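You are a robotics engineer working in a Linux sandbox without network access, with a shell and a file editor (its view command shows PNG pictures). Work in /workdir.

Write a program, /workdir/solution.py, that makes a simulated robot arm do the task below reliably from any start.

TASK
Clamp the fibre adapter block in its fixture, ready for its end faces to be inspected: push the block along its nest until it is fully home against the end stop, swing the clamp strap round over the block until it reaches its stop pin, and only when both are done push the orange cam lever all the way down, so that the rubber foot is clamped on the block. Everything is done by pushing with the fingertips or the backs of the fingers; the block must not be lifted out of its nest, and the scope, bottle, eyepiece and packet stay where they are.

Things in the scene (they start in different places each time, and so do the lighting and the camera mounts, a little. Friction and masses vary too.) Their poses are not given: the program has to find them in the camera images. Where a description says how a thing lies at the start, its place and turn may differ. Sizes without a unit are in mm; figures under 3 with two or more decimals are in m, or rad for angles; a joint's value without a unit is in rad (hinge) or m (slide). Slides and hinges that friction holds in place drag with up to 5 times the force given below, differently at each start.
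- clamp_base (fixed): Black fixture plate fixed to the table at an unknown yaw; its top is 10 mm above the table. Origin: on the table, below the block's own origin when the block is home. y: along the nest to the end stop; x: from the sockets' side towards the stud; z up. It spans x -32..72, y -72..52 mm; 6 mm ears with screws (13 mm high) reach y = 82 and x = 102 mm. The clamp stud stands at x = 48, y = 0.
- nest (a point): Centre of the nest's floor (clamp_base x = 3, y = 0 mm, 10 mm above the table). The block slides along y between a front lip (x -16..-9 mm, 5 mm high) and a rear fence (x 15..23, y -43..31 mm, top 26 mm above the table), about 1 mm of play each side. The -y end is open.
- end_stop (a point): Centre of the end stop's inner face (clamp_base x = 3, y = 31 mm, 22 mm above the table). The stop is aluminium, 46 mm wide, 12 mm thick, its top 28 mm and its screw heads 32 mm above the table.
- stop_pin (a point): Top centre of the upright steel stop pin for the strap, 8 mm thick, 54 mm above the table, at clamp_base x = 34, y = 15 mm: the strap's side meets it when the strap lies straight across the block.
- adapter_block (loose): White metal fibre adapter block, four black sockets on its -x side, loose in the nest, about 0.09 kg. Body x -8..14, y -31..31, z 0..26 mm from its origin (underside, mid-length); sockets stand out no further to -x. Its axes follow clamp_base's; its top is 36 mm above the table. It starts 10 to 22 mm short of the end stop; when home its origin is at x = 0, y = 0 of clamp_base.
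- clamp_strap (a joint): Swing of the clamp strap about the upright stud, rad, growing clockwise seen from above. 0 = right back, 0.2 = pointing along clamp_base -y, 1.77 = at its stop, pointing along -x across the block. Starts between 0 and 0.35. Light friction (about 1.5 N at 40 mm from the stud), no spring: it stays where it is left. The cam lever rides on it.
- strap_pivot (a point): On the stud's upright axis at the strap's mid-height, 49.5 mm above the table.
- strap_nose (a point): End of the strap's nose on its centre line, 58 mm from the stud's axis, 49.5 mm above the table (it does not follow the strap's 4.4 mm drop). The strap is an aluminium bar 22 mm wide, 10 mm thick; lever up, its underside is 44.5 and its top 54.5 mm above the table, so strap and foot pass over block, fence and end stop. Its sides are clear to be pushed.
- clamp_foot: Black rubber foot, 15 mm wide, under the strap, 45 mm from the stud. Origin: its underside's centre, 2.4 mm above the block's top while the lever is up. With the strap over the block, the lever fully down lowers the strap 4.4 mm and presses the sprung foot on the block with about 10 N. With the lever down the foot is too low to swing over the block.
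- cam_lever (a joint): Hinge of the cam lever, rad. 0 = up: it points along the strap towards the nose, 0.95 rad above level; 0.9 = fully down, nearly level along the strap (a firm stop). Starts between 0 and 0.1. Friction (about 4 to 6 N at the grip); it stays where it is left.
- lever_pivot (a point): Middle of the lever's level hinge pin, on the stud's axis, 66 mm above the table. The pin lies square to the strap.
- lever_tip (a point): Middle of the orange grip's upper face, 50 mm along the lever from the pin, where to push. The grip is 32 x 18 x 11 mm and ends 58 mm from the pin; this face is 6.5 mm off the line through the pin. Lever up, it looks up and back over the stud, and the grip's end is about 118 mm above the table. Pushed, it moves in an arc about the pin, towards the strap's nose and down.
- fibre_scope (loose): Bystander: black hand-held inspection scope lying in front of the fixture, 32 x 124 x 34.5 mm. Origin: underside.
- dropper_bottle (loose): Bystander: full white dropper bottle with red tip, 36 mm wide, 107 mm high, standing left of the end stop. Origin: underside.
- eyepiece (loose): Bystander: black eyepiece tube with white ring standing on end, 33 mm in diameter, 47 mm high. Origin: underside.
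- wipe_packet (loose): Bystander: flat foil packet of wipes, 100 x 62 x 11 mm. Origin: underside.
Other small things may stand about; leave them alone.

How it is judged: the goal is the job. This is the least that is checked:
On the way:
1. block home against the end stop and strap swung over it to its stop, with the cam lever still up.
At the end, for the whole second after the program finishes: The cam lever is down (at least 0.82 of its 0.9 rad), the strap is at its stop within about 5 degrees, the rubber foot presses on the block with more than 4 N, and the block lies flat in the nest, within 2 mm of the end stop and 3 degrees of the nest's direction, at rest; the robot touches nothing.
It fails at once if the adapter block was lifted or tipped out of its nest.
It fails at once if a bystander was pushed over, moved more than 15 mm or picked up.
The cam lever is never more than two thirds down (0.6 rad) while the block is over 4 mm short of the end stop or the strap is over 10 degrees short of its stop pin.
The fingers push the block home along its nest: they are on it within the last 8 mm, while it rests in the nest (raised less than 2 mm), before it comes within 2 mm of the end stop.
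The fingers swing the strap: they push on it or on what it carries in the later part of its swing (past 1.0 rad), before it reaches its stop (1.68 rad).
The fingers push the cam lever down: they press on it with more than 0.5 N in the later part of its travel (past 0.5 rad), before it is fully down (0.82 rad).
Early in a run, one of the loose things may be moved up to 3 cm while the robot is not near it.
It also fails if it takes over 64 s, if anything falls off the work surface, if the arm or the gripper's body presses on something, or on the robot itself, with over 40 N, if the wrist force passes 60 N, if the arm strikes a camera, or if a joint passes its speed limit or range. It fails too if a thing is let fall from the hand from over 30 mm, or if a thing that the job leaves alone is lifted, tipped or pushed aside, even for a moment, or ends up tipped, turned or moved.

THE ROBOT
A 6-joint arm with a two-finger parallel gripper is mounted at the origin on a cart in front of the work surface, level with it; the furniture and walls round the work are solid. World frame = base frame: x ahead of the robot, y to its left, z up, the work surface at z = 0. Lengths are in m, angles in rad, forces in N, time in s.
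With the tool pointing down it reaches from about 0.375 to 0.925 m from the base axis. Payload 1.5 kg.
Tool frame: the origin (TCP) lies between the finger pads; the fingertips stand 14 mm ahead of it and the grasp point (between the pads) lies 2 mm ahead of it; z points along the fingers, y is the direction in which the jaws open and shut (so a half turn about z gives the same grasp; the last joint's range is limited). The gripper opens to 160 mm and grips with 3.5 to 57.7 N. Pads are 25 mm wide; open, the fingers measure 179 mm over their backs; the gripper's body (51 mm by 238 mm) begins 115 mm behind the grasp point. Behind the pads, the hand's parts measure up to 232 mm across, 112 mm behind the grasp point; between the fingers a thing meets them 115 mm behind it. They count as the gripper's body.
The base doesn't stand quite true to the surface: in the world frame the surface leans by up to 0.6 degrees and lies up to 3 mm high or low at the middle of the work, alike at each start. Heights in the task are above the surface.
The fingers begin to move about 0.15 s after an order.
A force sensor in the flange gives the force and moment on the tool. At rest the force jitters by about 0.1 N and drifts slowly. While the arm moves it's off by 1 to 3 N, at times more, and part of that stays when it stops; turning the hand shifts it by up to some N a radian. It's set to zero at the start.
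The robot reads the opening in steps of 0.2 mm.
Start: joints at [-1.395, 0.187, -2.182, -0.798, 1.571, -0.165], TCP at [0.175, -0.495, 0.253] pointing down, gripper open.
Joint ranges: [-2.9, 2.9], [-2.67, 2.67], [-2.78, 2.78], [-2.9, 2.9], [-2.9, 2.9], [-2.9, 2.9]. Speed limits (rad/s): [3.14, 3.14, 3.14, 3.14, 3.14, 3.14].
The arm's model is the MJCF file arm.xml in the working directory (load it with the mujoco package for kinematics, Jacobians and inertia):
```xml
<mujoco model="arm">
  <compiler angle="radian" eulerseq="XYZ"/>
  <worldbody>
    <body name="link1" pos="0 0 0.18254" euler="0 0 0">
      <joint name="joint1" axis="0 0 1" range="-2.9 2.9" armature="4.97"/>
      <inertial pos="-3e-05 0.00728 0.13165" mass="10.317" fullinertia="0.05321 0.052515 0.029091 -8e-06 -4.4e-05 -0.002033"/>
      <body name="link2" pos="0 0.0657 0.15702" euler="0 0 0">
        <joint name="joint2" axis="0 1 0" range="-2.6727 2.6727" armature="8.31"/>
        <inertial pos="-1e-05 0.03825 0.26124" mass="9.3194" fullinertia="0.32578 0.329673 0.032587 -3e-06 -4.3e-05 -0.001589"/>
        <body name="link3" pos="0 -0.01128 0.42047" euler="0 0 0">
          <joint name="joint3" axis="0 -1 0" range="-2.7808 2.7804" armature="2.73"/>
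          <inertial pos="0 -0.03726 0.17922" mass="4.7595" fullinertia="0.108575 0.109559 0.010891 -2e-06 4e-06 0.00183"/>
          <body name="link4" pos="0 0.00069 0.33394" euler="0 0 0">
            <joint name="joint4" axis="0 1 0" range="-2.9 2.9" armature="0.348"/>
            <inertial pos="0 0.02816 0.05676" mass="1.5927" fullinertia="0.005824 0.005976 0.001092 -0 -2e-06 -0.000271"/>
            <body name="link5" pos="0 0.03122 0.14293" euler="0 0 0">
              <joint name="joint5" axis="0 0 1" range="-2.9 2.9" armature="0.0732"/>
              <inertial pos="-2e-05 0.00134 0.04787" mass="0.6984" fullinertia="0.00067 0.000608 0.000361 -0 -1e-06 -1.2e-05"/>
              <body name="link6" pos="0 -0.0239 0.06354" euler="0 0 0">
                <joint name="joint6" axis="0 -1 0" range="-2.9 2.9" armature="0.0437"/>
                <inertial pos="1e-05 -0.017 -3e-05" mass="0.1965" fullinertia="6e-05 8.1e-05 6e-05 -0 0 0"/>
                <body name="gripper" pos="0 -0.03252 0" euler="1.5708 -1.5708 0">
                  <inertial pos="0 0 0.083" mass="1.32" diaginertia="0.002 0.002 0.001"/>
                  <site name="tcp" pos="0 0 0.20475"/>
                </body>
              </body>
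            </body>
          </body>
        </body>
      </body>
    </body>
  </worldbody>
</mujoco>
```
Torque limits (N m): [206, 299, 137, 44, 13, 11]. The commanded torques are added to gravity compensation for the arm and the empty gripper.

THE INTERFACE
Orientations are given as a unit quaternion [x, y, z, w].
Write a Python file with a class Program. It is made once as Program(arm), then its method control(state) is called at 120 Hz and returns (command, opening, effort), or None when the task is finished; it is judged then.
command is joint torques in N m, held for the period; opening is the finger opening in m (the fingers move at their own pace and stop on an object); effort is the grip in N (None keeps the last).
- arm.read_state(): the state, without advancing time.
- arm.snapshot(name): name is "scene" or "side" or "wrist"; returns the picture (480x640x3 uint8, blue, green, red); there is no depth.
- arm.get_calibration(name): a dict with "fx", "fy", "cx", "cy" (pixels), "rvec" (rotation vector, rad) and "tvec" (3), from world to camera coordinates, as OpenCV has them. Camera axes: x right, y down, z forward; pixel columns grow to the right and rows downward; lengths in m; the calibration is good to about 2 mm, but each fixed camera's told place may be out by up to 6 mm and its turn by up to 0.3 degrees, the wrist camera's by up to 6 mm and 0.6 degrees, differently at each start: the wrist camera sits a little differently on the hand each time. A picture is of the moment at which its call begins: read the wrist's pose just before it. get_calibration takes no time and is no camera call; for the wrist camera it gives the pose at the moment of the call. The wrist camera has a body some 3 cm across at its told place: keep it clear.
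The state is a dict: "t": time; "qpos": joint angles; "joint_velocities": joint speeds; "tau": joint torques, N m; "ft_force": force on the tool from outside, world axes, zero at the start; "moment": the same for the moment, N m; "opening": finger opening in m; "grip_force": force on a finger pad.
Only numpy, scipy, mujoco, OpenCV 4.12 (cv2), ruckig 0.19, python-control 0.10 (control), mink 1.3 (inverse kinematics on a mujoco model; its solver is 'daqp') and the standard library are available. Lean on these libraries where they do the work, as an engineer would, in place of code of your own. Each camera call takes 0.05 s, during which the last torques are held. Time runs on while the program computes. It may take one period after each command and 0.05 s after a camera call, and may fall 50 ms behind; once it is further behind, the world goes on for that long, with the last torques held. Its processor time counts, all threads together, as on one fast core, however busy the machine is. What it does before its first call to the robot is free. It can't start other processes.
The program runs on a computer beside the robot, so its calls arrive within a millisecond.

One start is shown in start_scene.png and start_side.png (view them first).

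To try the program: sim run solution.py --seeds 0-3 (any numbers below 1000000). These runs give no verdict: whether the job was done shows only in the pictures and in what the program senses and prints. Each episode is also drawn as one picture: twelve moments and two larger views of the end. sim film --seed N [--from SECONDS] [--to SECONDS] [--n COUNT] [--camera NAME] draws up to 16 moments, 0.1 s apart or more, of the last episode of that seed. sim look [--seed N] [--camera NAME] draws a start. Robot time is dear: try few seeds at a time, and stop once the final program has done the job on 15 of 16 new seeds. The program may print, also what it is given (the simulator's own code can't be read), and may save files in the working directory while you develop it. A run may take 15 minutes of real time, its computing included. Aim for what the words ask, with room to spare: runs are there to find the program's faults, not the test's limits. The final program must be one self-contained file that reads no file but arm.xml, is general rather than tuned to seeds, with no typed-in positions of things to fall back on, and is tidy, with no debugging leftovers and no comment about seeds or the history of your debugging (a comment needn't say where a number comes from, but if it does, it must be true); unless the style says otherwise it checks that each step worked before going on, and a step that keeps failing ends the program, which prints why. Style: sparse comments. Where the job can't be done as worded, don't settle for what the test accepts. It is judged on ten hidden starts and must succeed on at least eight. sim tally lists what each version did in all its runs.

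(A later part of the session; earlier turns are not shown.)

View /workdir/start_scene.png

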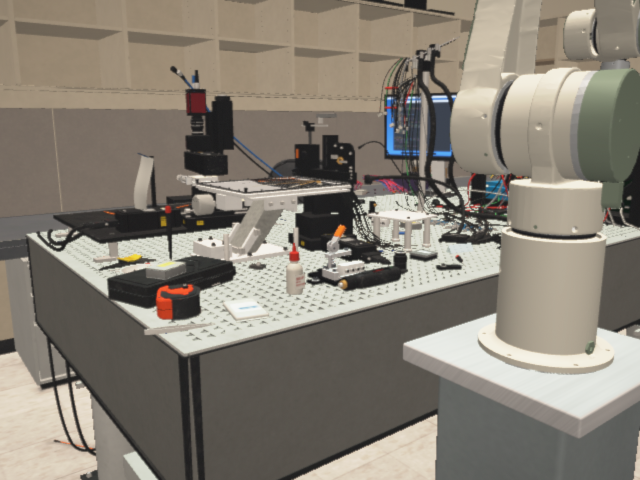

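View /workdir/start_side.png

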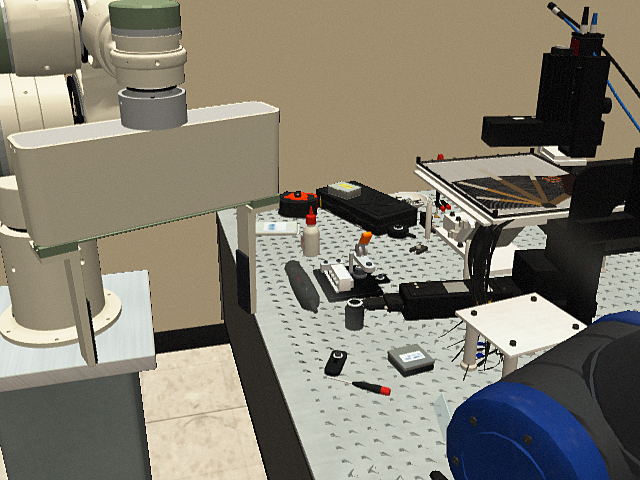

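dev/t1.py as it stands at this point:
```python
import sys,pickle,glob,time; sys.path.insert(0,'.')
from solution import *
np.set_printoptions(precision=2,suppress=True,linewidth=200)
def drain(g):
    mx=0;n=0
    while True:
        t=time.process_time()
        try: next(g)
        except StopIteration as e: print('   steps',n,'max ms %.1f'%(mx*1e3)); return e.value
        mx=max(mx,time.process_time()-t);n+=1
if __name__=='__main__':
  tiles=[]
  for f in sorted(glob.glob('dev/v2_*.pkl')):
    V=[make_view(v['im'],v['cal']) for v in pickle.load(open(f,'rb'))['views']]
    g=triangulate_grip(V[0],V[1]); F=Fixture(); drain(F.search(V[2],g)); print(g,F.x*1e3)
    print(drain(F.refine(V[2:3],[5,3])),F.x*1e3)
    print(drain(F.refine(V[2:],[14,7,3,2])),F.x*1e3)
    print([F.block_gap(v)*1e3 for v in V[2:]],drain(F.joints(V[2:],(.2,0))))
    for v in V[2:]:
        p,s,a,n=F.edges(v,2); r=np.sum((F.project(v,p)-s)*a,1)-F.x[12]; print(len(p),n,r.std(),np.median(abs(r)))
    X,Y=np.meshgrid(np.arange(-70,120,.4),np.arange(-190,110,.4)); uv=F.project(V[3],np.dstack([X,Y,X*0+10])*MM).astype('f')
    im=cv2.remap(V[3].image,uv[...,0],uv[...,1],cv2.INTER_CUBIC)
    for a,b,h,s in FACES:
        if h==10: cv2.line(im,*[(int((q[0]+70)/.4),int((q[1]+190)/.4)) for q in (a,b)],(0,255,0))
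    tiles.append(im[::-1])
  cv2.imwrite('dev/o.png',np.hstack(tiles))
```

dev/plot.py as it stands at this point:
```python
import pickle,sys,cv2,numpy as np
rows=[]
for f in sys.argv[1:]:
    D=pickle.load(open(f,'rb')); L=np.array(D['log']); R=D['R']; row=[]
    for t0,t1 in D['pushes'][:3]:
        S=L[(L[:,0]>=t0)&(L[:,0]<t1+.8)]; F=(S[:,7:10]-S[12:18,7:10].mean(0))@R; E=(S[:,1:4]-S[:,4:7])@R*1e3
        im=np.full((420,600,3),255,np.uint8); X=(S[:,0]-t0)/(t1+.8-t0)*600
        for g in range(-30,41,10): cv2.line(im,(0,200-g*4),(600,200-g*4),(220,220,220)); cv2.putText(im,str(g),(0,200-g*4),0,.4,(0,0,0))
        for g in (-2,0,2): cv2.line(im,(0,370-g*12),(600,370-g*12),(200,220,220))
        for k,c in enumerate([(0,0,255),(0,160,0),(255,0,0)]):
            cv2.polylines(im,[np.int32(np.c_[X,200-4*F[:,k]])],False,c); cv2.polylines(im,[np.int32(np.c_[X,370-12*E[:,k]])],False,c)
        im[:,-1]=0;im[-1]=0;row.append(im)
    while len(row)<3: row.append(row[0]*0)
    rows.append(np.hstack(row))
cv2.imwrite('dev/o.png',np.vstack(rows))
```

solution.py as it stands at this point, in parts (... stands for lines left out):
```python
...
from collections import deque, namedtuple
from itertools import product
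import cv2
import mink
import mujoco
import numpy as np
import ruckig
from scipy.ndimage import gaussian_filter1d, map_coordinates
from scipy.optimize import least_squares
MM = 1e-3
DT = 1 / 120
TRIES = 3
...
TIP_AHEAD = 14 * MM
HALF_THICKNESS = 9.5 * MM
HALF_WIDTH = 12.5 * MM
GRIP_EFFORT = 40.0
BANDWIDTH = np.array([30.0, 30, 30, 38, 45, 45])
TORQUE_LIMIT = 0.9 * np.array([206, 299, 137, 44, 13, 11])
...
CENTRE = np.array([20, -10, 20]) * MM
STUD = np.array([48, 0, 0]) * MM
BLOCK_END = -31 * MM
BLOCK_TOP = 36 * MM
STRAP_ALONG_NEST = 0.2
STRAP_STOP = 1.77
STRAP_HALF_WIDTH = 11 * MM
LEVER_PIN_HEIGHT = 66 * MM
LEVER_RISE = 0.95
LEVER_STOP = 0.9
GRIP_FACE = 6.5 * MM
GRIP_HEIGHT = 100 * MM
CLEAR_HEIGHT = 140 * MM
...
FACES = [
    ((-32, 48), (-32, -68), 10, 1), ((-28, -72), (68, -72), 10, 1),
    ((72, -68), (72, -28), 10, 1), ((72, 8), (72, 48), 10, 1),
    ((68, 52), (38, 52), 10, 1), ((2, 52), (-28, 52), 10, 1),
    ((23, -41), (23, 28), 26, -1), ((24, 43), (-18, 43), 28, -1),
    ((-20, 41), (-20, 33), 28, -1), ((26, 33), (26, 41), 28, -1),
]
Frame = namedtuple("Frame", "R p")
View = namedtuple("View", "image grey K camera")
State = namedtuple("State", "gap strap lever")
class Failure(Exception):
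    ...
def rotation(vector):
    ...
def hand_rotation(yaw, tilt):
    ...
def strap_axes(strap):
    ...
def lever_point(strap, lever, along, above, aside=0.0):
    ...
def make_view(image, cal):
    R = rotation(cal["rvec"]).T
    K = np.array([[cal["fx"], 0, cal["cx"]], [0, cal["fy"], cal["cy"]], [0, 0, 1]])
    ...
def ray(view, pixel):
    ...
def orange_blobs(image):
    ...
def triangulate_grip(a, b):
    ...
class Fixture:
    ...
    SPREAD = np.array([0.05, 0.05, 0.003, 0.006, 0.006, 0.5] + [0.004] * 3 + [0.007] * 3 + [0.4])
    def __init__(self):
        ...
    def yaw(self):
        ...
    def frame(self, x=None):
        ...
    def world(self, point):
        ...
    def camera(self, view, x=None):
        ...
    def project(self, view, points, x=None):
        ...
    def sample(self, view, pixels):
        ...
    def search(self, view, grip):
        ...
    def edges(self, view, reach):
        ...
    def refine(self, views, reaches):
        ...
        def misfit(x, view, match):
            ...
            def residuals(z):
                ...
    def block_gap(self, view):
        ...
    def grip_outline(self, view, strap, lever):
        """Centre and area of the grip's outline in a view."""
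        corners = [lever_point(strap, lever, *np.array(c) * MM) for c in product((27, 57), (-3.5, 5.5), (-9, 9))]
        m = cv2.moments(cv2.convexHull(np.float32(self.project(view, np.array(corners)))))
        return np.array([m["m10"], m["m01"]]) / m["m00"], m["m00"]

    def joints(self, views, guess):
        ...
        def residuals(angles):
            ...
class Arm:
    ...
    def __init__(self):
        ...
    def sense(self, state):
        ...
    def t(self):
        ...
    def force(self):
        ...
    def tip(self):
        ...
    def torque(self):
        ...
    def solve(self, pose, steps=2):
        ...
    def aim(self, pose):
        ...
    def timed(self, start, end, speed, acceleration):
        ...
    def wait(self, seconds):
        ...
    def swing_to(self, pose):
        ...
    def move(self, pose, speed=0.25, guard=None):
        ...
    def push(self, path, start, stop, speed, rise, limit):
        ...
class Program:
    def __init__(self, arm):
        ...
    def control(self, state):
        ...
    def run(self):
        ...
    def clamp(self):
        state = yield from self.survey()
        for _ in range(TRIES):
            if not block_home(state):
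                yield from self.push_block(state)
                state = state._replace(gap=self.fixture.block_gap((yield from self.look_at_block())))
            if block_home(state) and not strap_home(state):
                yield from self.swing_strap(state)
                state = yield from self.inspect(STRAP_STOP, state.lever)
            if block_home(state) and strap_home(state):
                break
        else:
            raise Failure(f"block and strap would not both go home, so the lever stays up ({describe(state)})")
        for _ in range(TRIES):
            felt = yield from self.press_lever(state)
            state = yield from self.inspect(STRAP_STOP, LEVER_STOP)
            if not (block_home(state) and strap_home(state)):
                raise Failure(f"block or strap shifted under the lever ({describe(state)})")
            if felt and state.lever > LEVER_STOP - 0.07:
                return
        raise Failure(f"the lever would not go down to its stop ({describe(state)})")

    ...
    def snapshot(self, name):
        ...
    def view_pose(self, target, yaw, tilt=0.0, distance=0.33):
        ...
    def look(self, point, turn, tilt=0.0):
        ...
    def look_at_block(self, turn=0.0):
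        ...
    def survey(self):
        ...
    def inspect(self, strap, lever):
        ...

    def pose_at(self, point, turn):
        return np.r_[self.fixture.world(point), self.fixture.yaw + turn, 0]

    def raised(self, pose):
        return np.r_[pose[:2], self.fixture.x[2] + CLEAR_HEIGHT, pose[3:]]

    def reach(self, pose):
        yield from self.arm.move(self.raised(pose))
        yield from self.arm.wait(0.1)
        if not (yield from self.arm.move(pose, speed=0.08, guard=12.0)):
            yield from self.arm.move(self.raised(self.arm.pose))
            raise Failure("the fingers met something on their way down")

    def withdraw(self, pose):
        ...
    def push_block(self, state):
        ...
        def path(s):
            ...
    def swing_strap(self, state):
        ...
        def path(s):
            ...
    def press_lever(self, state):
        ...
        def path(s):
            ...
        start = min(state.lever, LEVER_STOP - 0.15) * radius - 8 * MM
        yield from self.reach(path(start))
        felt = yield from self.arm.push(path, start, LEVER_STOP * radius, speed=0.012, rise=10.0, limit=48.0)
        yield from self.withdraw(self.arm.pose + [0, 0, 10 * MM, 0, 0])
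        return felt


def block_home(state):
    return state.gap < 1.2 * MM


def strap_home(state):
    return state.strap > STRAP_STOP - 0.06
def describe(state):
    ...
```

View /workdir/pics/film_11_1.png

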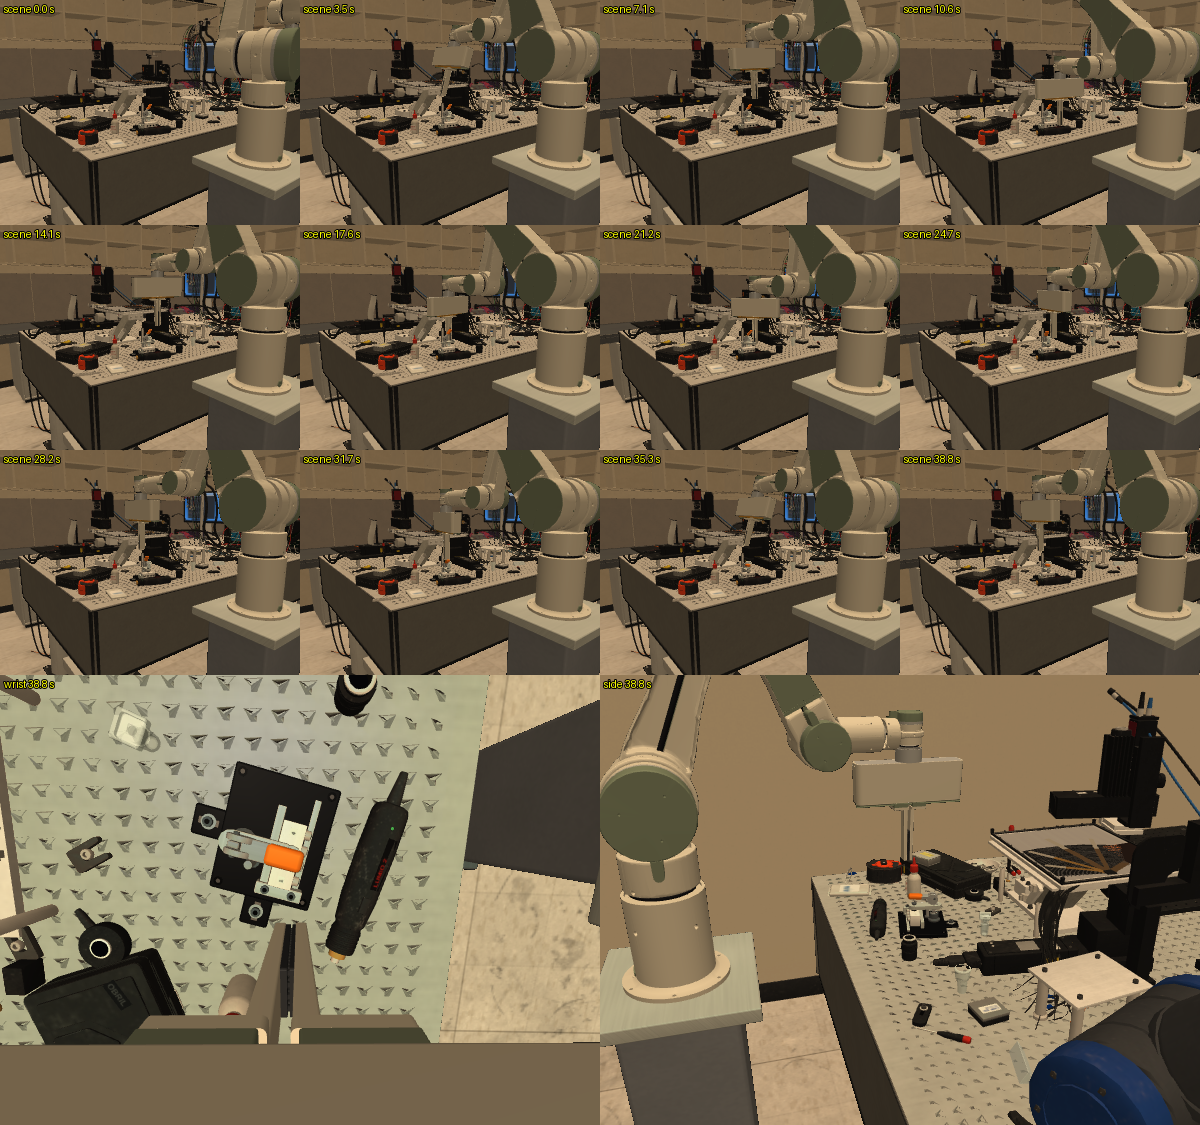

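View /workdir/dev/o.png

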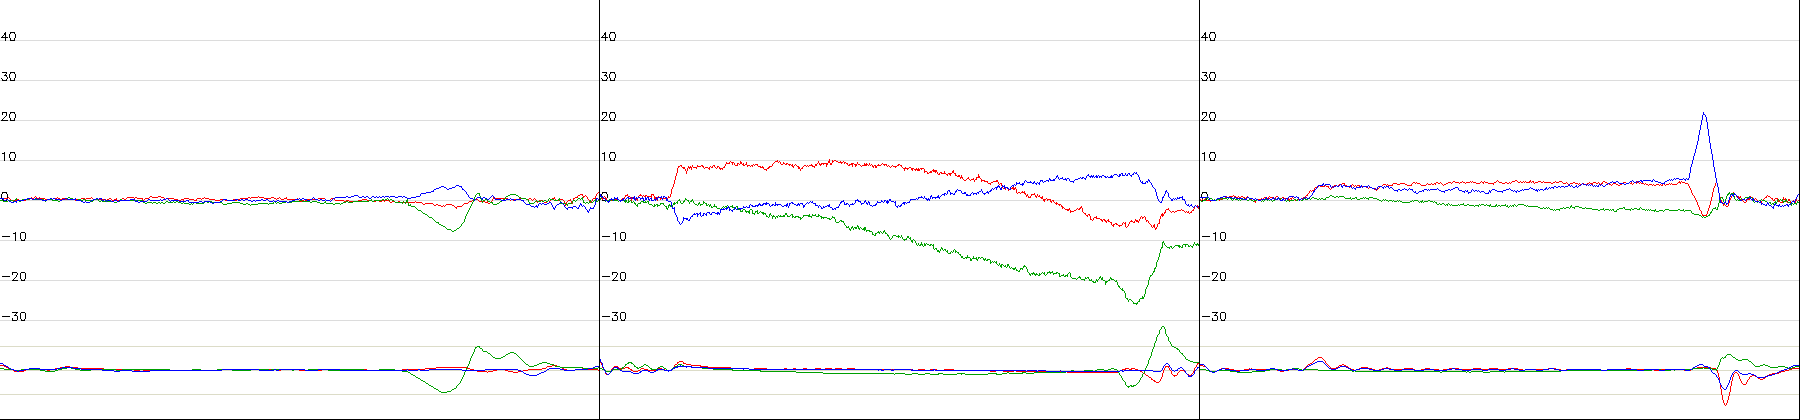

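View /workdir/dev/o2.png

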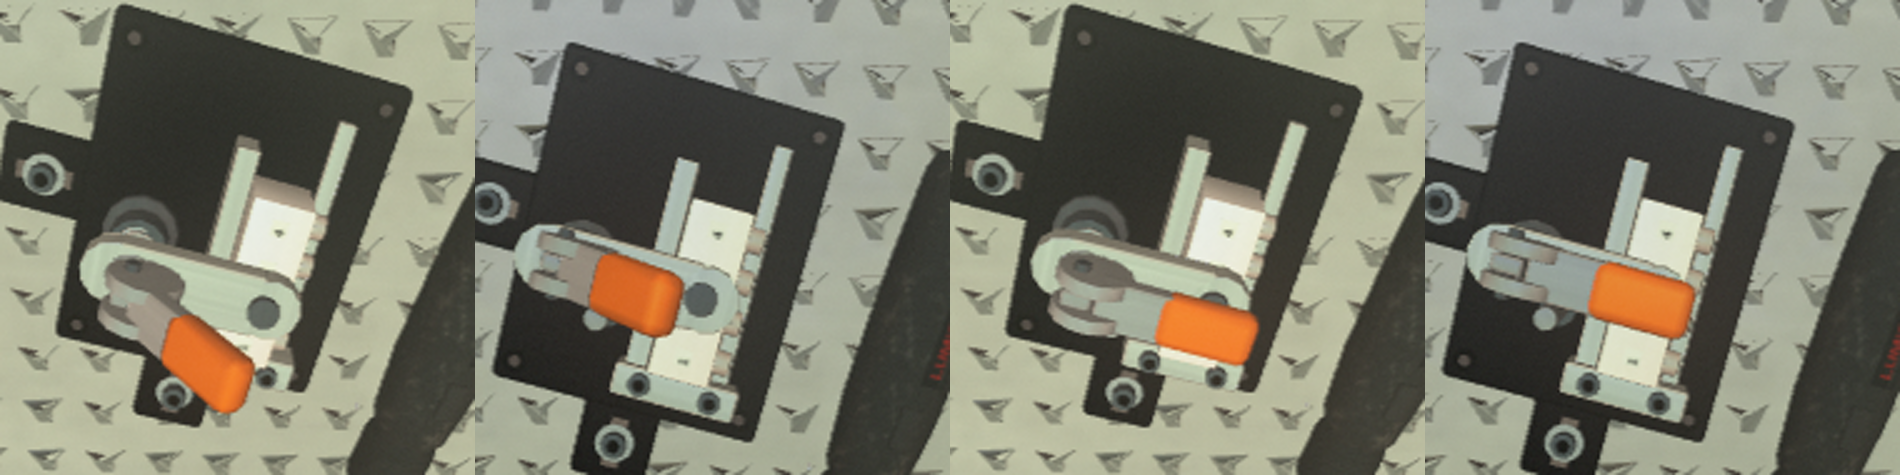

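```bash
cd /workdir; cat > dev/t2.py <<'E'
import sys; sys.path.insert(0,'dev')
from t1 import *
D=pickle.load(open(sys.argv[1],'rb')); F=Fixture(); F.x=D['x']
V=[View(*v[:3],Frame(*v[3])) for v in D['views']]
T=[];T2=[]
for v,a in zip(V[-4:],[(1.77,.08)]*2+[(1.77,.9)]*2):
    p,s,ac,n=F.edges(v,2); r=(F.project(v,p)-s); d=np.sum(r*ac,1); print('shift',np.linalg.lstsq(ac,d,rcond=None)[0],d.std())
    c,A=F.grip_outline(v,*a); print(c,A,min(orange_blobs(v.image),key=lambda b:np.linalg.norm(b[0]-c)))
    x,y=np.int32(c)-30; k=8
    im=cv2.resize(v.image[y:y+60,x:x+60],None,fx=k,fy=k,interpolation=cv2.INTER_NEAREST)
    hsv=cv2.cvtColor(cv2.GaussianBlur(v.image,(3,3),0),cv2.COLOR_BGR2HSV); m=cv2.inRange(hsv,(6,125,60),(22,255,255))
    m=cv2.resize(m[y:y+60,x:x+60],None,fx=k,fy=k,interpolation=cv2.INTER_NEAREST)
    cv2.drawContours(im,cv2.findContours(m,0,1)[0],-1,(255,0,0))
    P=np.array([lever_point(*a,*np.array(c)*MM) for c in product((26,58),(-4.5,6.5),(-9,9))])
    cv2.polylines(im,[cv2.convexHull(np.int32((F.project(v,P)-[x,y]+.5)*k))],True,(0,255,0)); T.append(im)
cv2.imwrite('dev/o.png',np.hstack(T))
E
python dev/t2.py dev/r_504_88.pkl
```

View /workdir/dev/o.png

```text
shift [ 0.05 -0.19] 0.19268016599013355
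[302.03 213.82] 1086.293209536234 (array([302.36, 215.1 ]), np.int32(930))
shift [-0.14  0.13] 0.19461634652197846
[283.78 187.99] 1008.1031961964909 (array([283.93, 187.49]), np.int32(905))
shift [ 0.04 -0.19] 0.2116653043623144
[321.28 200.29] 962.0574134117924 (array([322.69, 201.43]), np.int32(844))
shift [-0.16  0.12] 0.1977658218733293
[305.13 189.92] 951.8027454463299 (array([306.09, 189.7 ]), np.int32(918))
```

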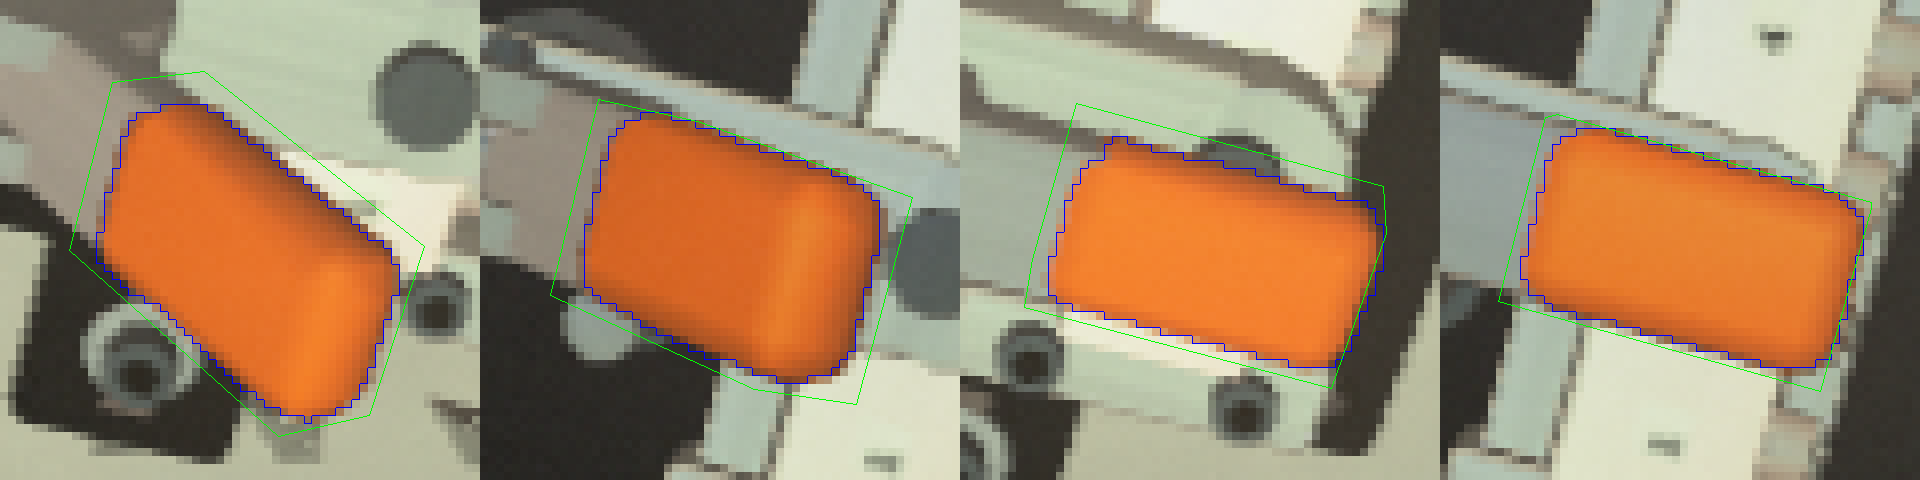

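```bash
cd /workdir; python - <<'E'
s=open('solution.py').read()
def rep(a,b):
    global s
    assert s.count(a)==1,a; s=s.replace(a,b)
rep('''"""Centre and area of the grip's outline in a view."""''','''"""Centre and area in a view of the grip's upper part, which is lit and so shows orange."""''')
rep("product((27, 57), (-3.5, 5.5), (-9, 9))","product((28, 57.5), (0, 5.5), (-9, 9))")
a=s.index("    def reach(self, pose):"); b=s.index("def block_home")
s=s[:a]+'''    def stroke(self, path, start, stop, **settings):
        """Come down at the path's start, push to its stop and leave. True if the stop was felt in its place."""
        arm, felt = self.arm, False
        yield from arm.move(self.raised(path(start)))
        yield from arm.wait(0.1)
        if (yield from arm.move(path(start), speed=0.08, guard=12.0)):
            felt = yield from arm.push(path, start, stop, **settings)
            felt = felt and np.linalg.norm(arm.tip - path(stop)[:3]) < 3 * MM
            back = (path(stop - MM) - path(stop))[:3]
            yield from arm.move(arm.pose + np.r_[back / np.linalg.norm(back) * 10 * MM, 0, 0], speed=0.04)
        else:
            print("The fingers met something on their way down.")
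        yield from arm.move(self.raised(arm.pose))
        return felt

    def push_block(self, state):
        """Back of a finger on the block's free end, above the lip and clear of the fence."""
        def path(s):
            return self.pose_at(np.array([-2 * MM, BLOCK_END - HALF_THICKNESS + s, 20 * MM]), 0)

        yield from self.stroke(path, -state.gap - 6 * MM, 0, speed=0.010, rise=5.0, limit=18.0)

    def swing_strap(self, state):
        """Fingertips on the side of the strap's round nose, the hand turning with it above the block."""
        radius = 47 * MM

        def path(s):
            square = STRAP_ALONG_NEST - s / radius
            # At first the hand does not turn, which keeps its long body off the equipment behind the fixture.
            turn = np.clip(-self.fixture.yaw, square - 0.7, square)
            offset = (STRAP_HALF_WIDTH + HALF_WIDTH) * np.array([np.cos(turn), np.sin(turn), 0])
            return self.pose_at(STUD + radius * strap_axes(s / radius)[0] + offset + [0, 0, 43 * MM], turn)

        start = state.strap * radius - 9 * MM
        yield from self.stroke(path, start, STRAP_STOP * radius, speed=0.016, rise=7.0, limit=38.0)

    def press_lever(self, state):
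        """The fingertips' leading edge rides the grip along its arc, drifting a little towards the stop pin."""
        radius = 48 * MM
        nose, _ = strap_axes(STRAP_STOP)

        def path(s):
            point = lever_point(STRAP_STOP, s / radius, radius, GRIP_FACE, aside=0.015 * s) - HALF_THICKNESS * nose
            return self.pose_at(point, STRAP_ALONG_NEST - STRAP_STOP)

        start = min(state.lever, LEVER_STOP - 0.15) * radius - 8 * MM
        return (yield from self.stroke(path, start, LEVER_STOP * radius, speed=0.012, rise=10.0, limit=48.0))


'''+s[b:]
rep("if felt and state.lever > LEVER_STOP - 0.07:","if felt and state.lever > LEVER_STOP - 0.08:")
open('solution.py','w').write(s)
E
cat > dev/t3.py <<'E'
import sys; sys.path.insert(0,'dev')
from t1 import *
def dr(g):
    while True:
        try: next(g)
        except StopIteration as e: return e.value
for f in sys.argv[1:]:
    D=pickle.load(open(f,'rb')); F=Fixture(); F.x=D['x']
    V=[View(*v[:3],Frame(*v[3])) for v in D['views']]
    print(f,[dr(F.joints(vs,g)).round(3).tolist() for vs,g in [(V[2:6],(.2,0)),(V[2:6],(1.77,.9)),(V[-4:-2],(1.77,0)),(V[-4:-2],(1.77,.9)),(V[-2:],(1.77,.9))]])
E
python dev/t3.py dev/r_504_88.pkl
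cat solution.py dev/tail.py > dev/dbg.py; sim run dev/dbg.py --seeds 5-8
```

```text
dev/r_504_88.pkl [[0.065, 0.112], [0.065, 0.112], [1.769, 0.109], [1.769, 0.109], [1.757, 0.876]]
seed 5: ran (38.67 s)
  peaks (forces smoothed over 0.04 s; joint_speed as a share of its limit): {'wrist_N': 18.21, 'joint_speed': 0.55}
  printed:
    survey 8.2 [ 491.17  127.93    1.28    1.28   -6.65 -129.21   -0.59    3.24   -2.     -1.51   -0.79   -4.48   60.57] gap 17.6 mm, strap 0.23 rad, lever 0.12 rad
     push 10.7-13.4 True tip-nominal [ 0.17 -0.6   0.04] F [-0.7  -6.25  1.01] Fmax 6.4
     before strap gap 0.1 mm, strap 0.23 rad, lever 0.12 rad
     push 18.4-24.0 True tip-nominal [-1.53  1.72 -0.03] F [  2.07 -11.27   7.18] Fmax 13.5
     inspect 28.0 0.30 1.767 0.114
     push 29.4-33.4 True tip-nominal [0.38 0.11 1.11] F [-0.48 -3.24 16.77] Fmax 17.1
     inspect 37.2 0.30 1.757 0.873
    Block clamped.
    dev/r_491_127.pkl cpu ms [ 0.    2.97 12.38]
seed 6: ran (38.32 s)
  peaks (forces smoothed over 0.04 s; joint_speed as a share of its limit): {'wrist_N': 17.87, 'joint_speed': 0.53}
  printed:
    survey 8.1 [508.44  53.46   1.29   2.88  -5.23 -73.81  -1.07  -3.02   3.27   0.22   1.94   1.3   82.81] gap 14.6 mm, strap 0.27 rad, lever 0.08 rad
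     push 10.7-13.1 True tip-nominal [-0.02 -0.53  0.08] F [ 0.52 -5.79  0.2 ] Fmax 5.9
     before strap gap 0.1 mm, strap 0.27 rad, lever 0.08 rad
     push 18.0-23.5 True tip-nominal [-1.6   1.79  0.08] F [  9.32 -15.35   4.68] Fmax 18.6
     inspect 27.5 0.30 1.765 0.086
     push 28.9-33.0 True tip-nominal [0.4  0.   1.01] F [-1.62 -2.12 17.9 ] Fmax 18.1
     inspect 36.8 0.30 1.756 0.883
    Block clamped.
    dev/r_508_53.pkl cpu ms [ 0.    3.35 10.55]
seed 7: ran (38.84 s)
  peaks (forces smoothed over 0.04 s; joint_speed as a share of its limit): {'wrist_N': 17.08, 'joint_speed': 0.56}
  printed:
    survey 8.3 [ 484.72  154.77    1.1     3.19   -2.54 -163.68    3.48   -1.84    0.87    3.54   -4.42    3.97  119.66] gap 11.5 mm, strap 0.02 rad, lever 0.08 rad
     push 10.8-12.9 True tip-nominal [ 0.25 -0.5   0.01] F [-1.64 -6.38  4.56] Fmax 8.0
     before strap gap 0.0 mm, strap 0.02 rad, lever 0.08 rad
     push 17.9-24.0 True tip-nominal [-1.18  1.38  0.02] F [  3.27 -14.59  -0.92] Fmax 15.0
     inspect 28.0 0.30 1.769 0.088
     push 29.4-33.5 True tip-nominal [0.47 0.13 1.32] F [-0.3  -3.91 16.89] Fmax 17.3
     inspect 37.3 0.30 1.757 0.877
    Block clamped.
    dev/r_484_154.pkl cpu ms [0.   2.47 9.99]
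seed 8: ran (38.82 s)
  peaks (forces smoothed over 0.04 s; joint_speed as a share of its limit): {'wrist_N': 18.65, 'joint_speed': 0.54}
  printed:
    survey 8.1 [ 507.64   83.52    1.44    1.91   -3.06 -168.76    3.05   -3.16    0.08    0.23   -4.2    -3.65   61.64] gap 18.2 mm, strap 0.20 rad, lever 0.10 rad
     push 10.7-13.5 True tip-nominal [ 0.2  -0.64  0.05] F [ 0.17 -6.17  0.48] Fmax 6.2
     before strap gap 0.0 mm, strap 0.20 rad, lever 0.10 rad
     push 18.4-24.0 True tip-nominal [-1.42  1.52 -0.03] F [-14.06 -13.73   2.32] Fmax 20.0
     inspect 28.0 0.30 1.765 0.101
     push 29.4-33.5 True tip-nominal [0.4  0.08 0.91] F [-1.96 -3.21 18.72] Fmax 19.1
     inspect 37.3 0.30 1.756 0.882
    Block clamped.
    dev/r_507_83.pkl cpu ms [ 0.    3.11 10.89]
seed 5 drawn, picture: /workdir/pics/film_15_5.png
seed 6 drawn, picture: /workdir/pics/film_15_6.png
seed 7 drawn, picture: /workdir/pics/film_15_7.png
seed 8 drawn, picture: /workdir/pics/film_15_8.png
4 run
```

```bash
cd /workdir; python - <<'E'
import pickle,numpy as np,sys
sys.path.insert(0,'.')
from solution import *
np.set_printoptions(precision=2,suppress=True,linewidth=200)
D=pickle.load(open('dev/r_484_154.pkl','rb'));L=np.array(D['log']);R=D['R'];t0,t1=D['pushes'][2]
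S=L[(L[:,0]>=t0)&(L[:,0]<t1+.3)];F=(S[:,7:10]-S[12:18,7:10].mean(0))@R
P=(S[:,1:4]-D['x'][:3])@R*1e3;C=(S[:,4:7]-D['x'][:3])@R*1e3
print(lever_point(1.77,.9,.048,.0065)*1e3)
for i in range(len(S)-75,len(S),3): print('%.2f'%S[i,0],P[i],C[i],F[i],S[i,-1])
E
python dev/plot.py dev/r_491_127.pkl dev/r_508_53.pkl dev/r_484_154.pkl dev/r_507_83.pkl; sim film --seed 7 --from 29 --to 35 --n 6 --camera side
```

View /workdir/dev/o.png

```text
[ 0.38 -0.04 74.89]
33.19 [10.94  0.55 79.45] [10.97  0.55 79.48] [ 5.06 -1.99  3.8 ] 0.000522
33.22 [10.86  0.57 79.2 ] [10.89  0.55 79.19] [ 4.89 -1.79  4.39] 0.000522
33.24 [10.8   0.58 78.94] [10.81  0.56 78.89] [ 5.01 -1.99  4.37] 0.000522
33.27 [10.74  0.58 78.64] [10.73  0.56 78.6 ] [ 5.28 -2.22  4.42] 0.000522
33.29 [10.67  0.57 78.33] [10.65  0.57 78.31] [ 5.26 -1.75  4.4 ] 0.000522
33.32 [10.61  0.56 78.04] [10.58  0.57 78.02] [ 5.42 -2.16  4.56] 0.000522
33.34 [10.55  0.57 77.75] [10.5   0.58 77.72] [ 5.52 -1.73  4.63] 0.000522
33.37 [10.49  0.58 77.48] [10.43  0.58 77.43] [ 5.7  -2.13  4.32] 0.000522
33.39 [10.43  0.59 77.19] [10.36  0.58 77.13] [ 5.8  -2.15  4.13] 0.000522
33.42 [10.35  0.6  76.9 ] [10.29  0.59 76.84] [ 5.5  -1.8   5.02] 0.000522
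33.44 [10.38  0.65 76.71] [10.22  0.59 76.54] [ 3.4  -2.52  8.87] 0.000522
33.47 [10.38  0.68 76.58] [10.16  0.6  76.25] [ 2.02 -3.14 11.53] 0.000522
33.49 [10.38  0.71 76.43] [10.09  0.6  75.95] [ 0.4  -3.66 14.61] 0.000522
33.52 [10.35  0.75 76.21] [10.05  0.6  75.76] [-0.94 -4.5  18.14] 0.000522
33.54 [10.29  0.73 76.07] [10.06  0.6  75.79] [-0.98 -4.14 18.76] 0.000522
33.57 [10.36  0.72 76.22] [10.09  0.6  75.94] [ 0.29 -4.06 14.79] 0.000522
33.59 [10.28  0.65 76.26] [10.16  0.6  76.3 ] [ 3.12 -3.08 10.04] 0.000522
33.62 [10.23  0.58 76.49] [10.28  0.59 76.92] [ 5.89 -2.29  5.4 ] 0.000522
33.64 [ 9.75  0.85 76.91] [10.45  0.57 77.75] [ 2.75 -1.97  1.25] 0.000522
33.67 [ 8.4   1.45 77.27] [10.64  0.56 78.71] [-0.76 -0.21 -0.82] 0.000522
33.69 [ 7.6   1.57 77.96] [10.83  0.55 79.71] [-1.99 -0.8  -1.71] 0.000522
33.72 [ 8.04  1.87 79.26] [11.03  0.53 80.71] [-2.4   0.14 -1.75] 0.000522
33.74 [ 9.46  1.94 80.95] [11.23  0.52 81.71] [-0.29  0.68 -0.85] 0.000522
33.77 [10.89  1.66 82.56] [11.43  0.5  82.7 ] [ 1.07 -0.19  0.73] 0.000522
33.79 [11.47  1.34 83.7 ] [11.61  0.49 83.66] [ 1.15 -0.85  1.53] 0.000522
picture: /workdir/pics/part_0_7.png
```

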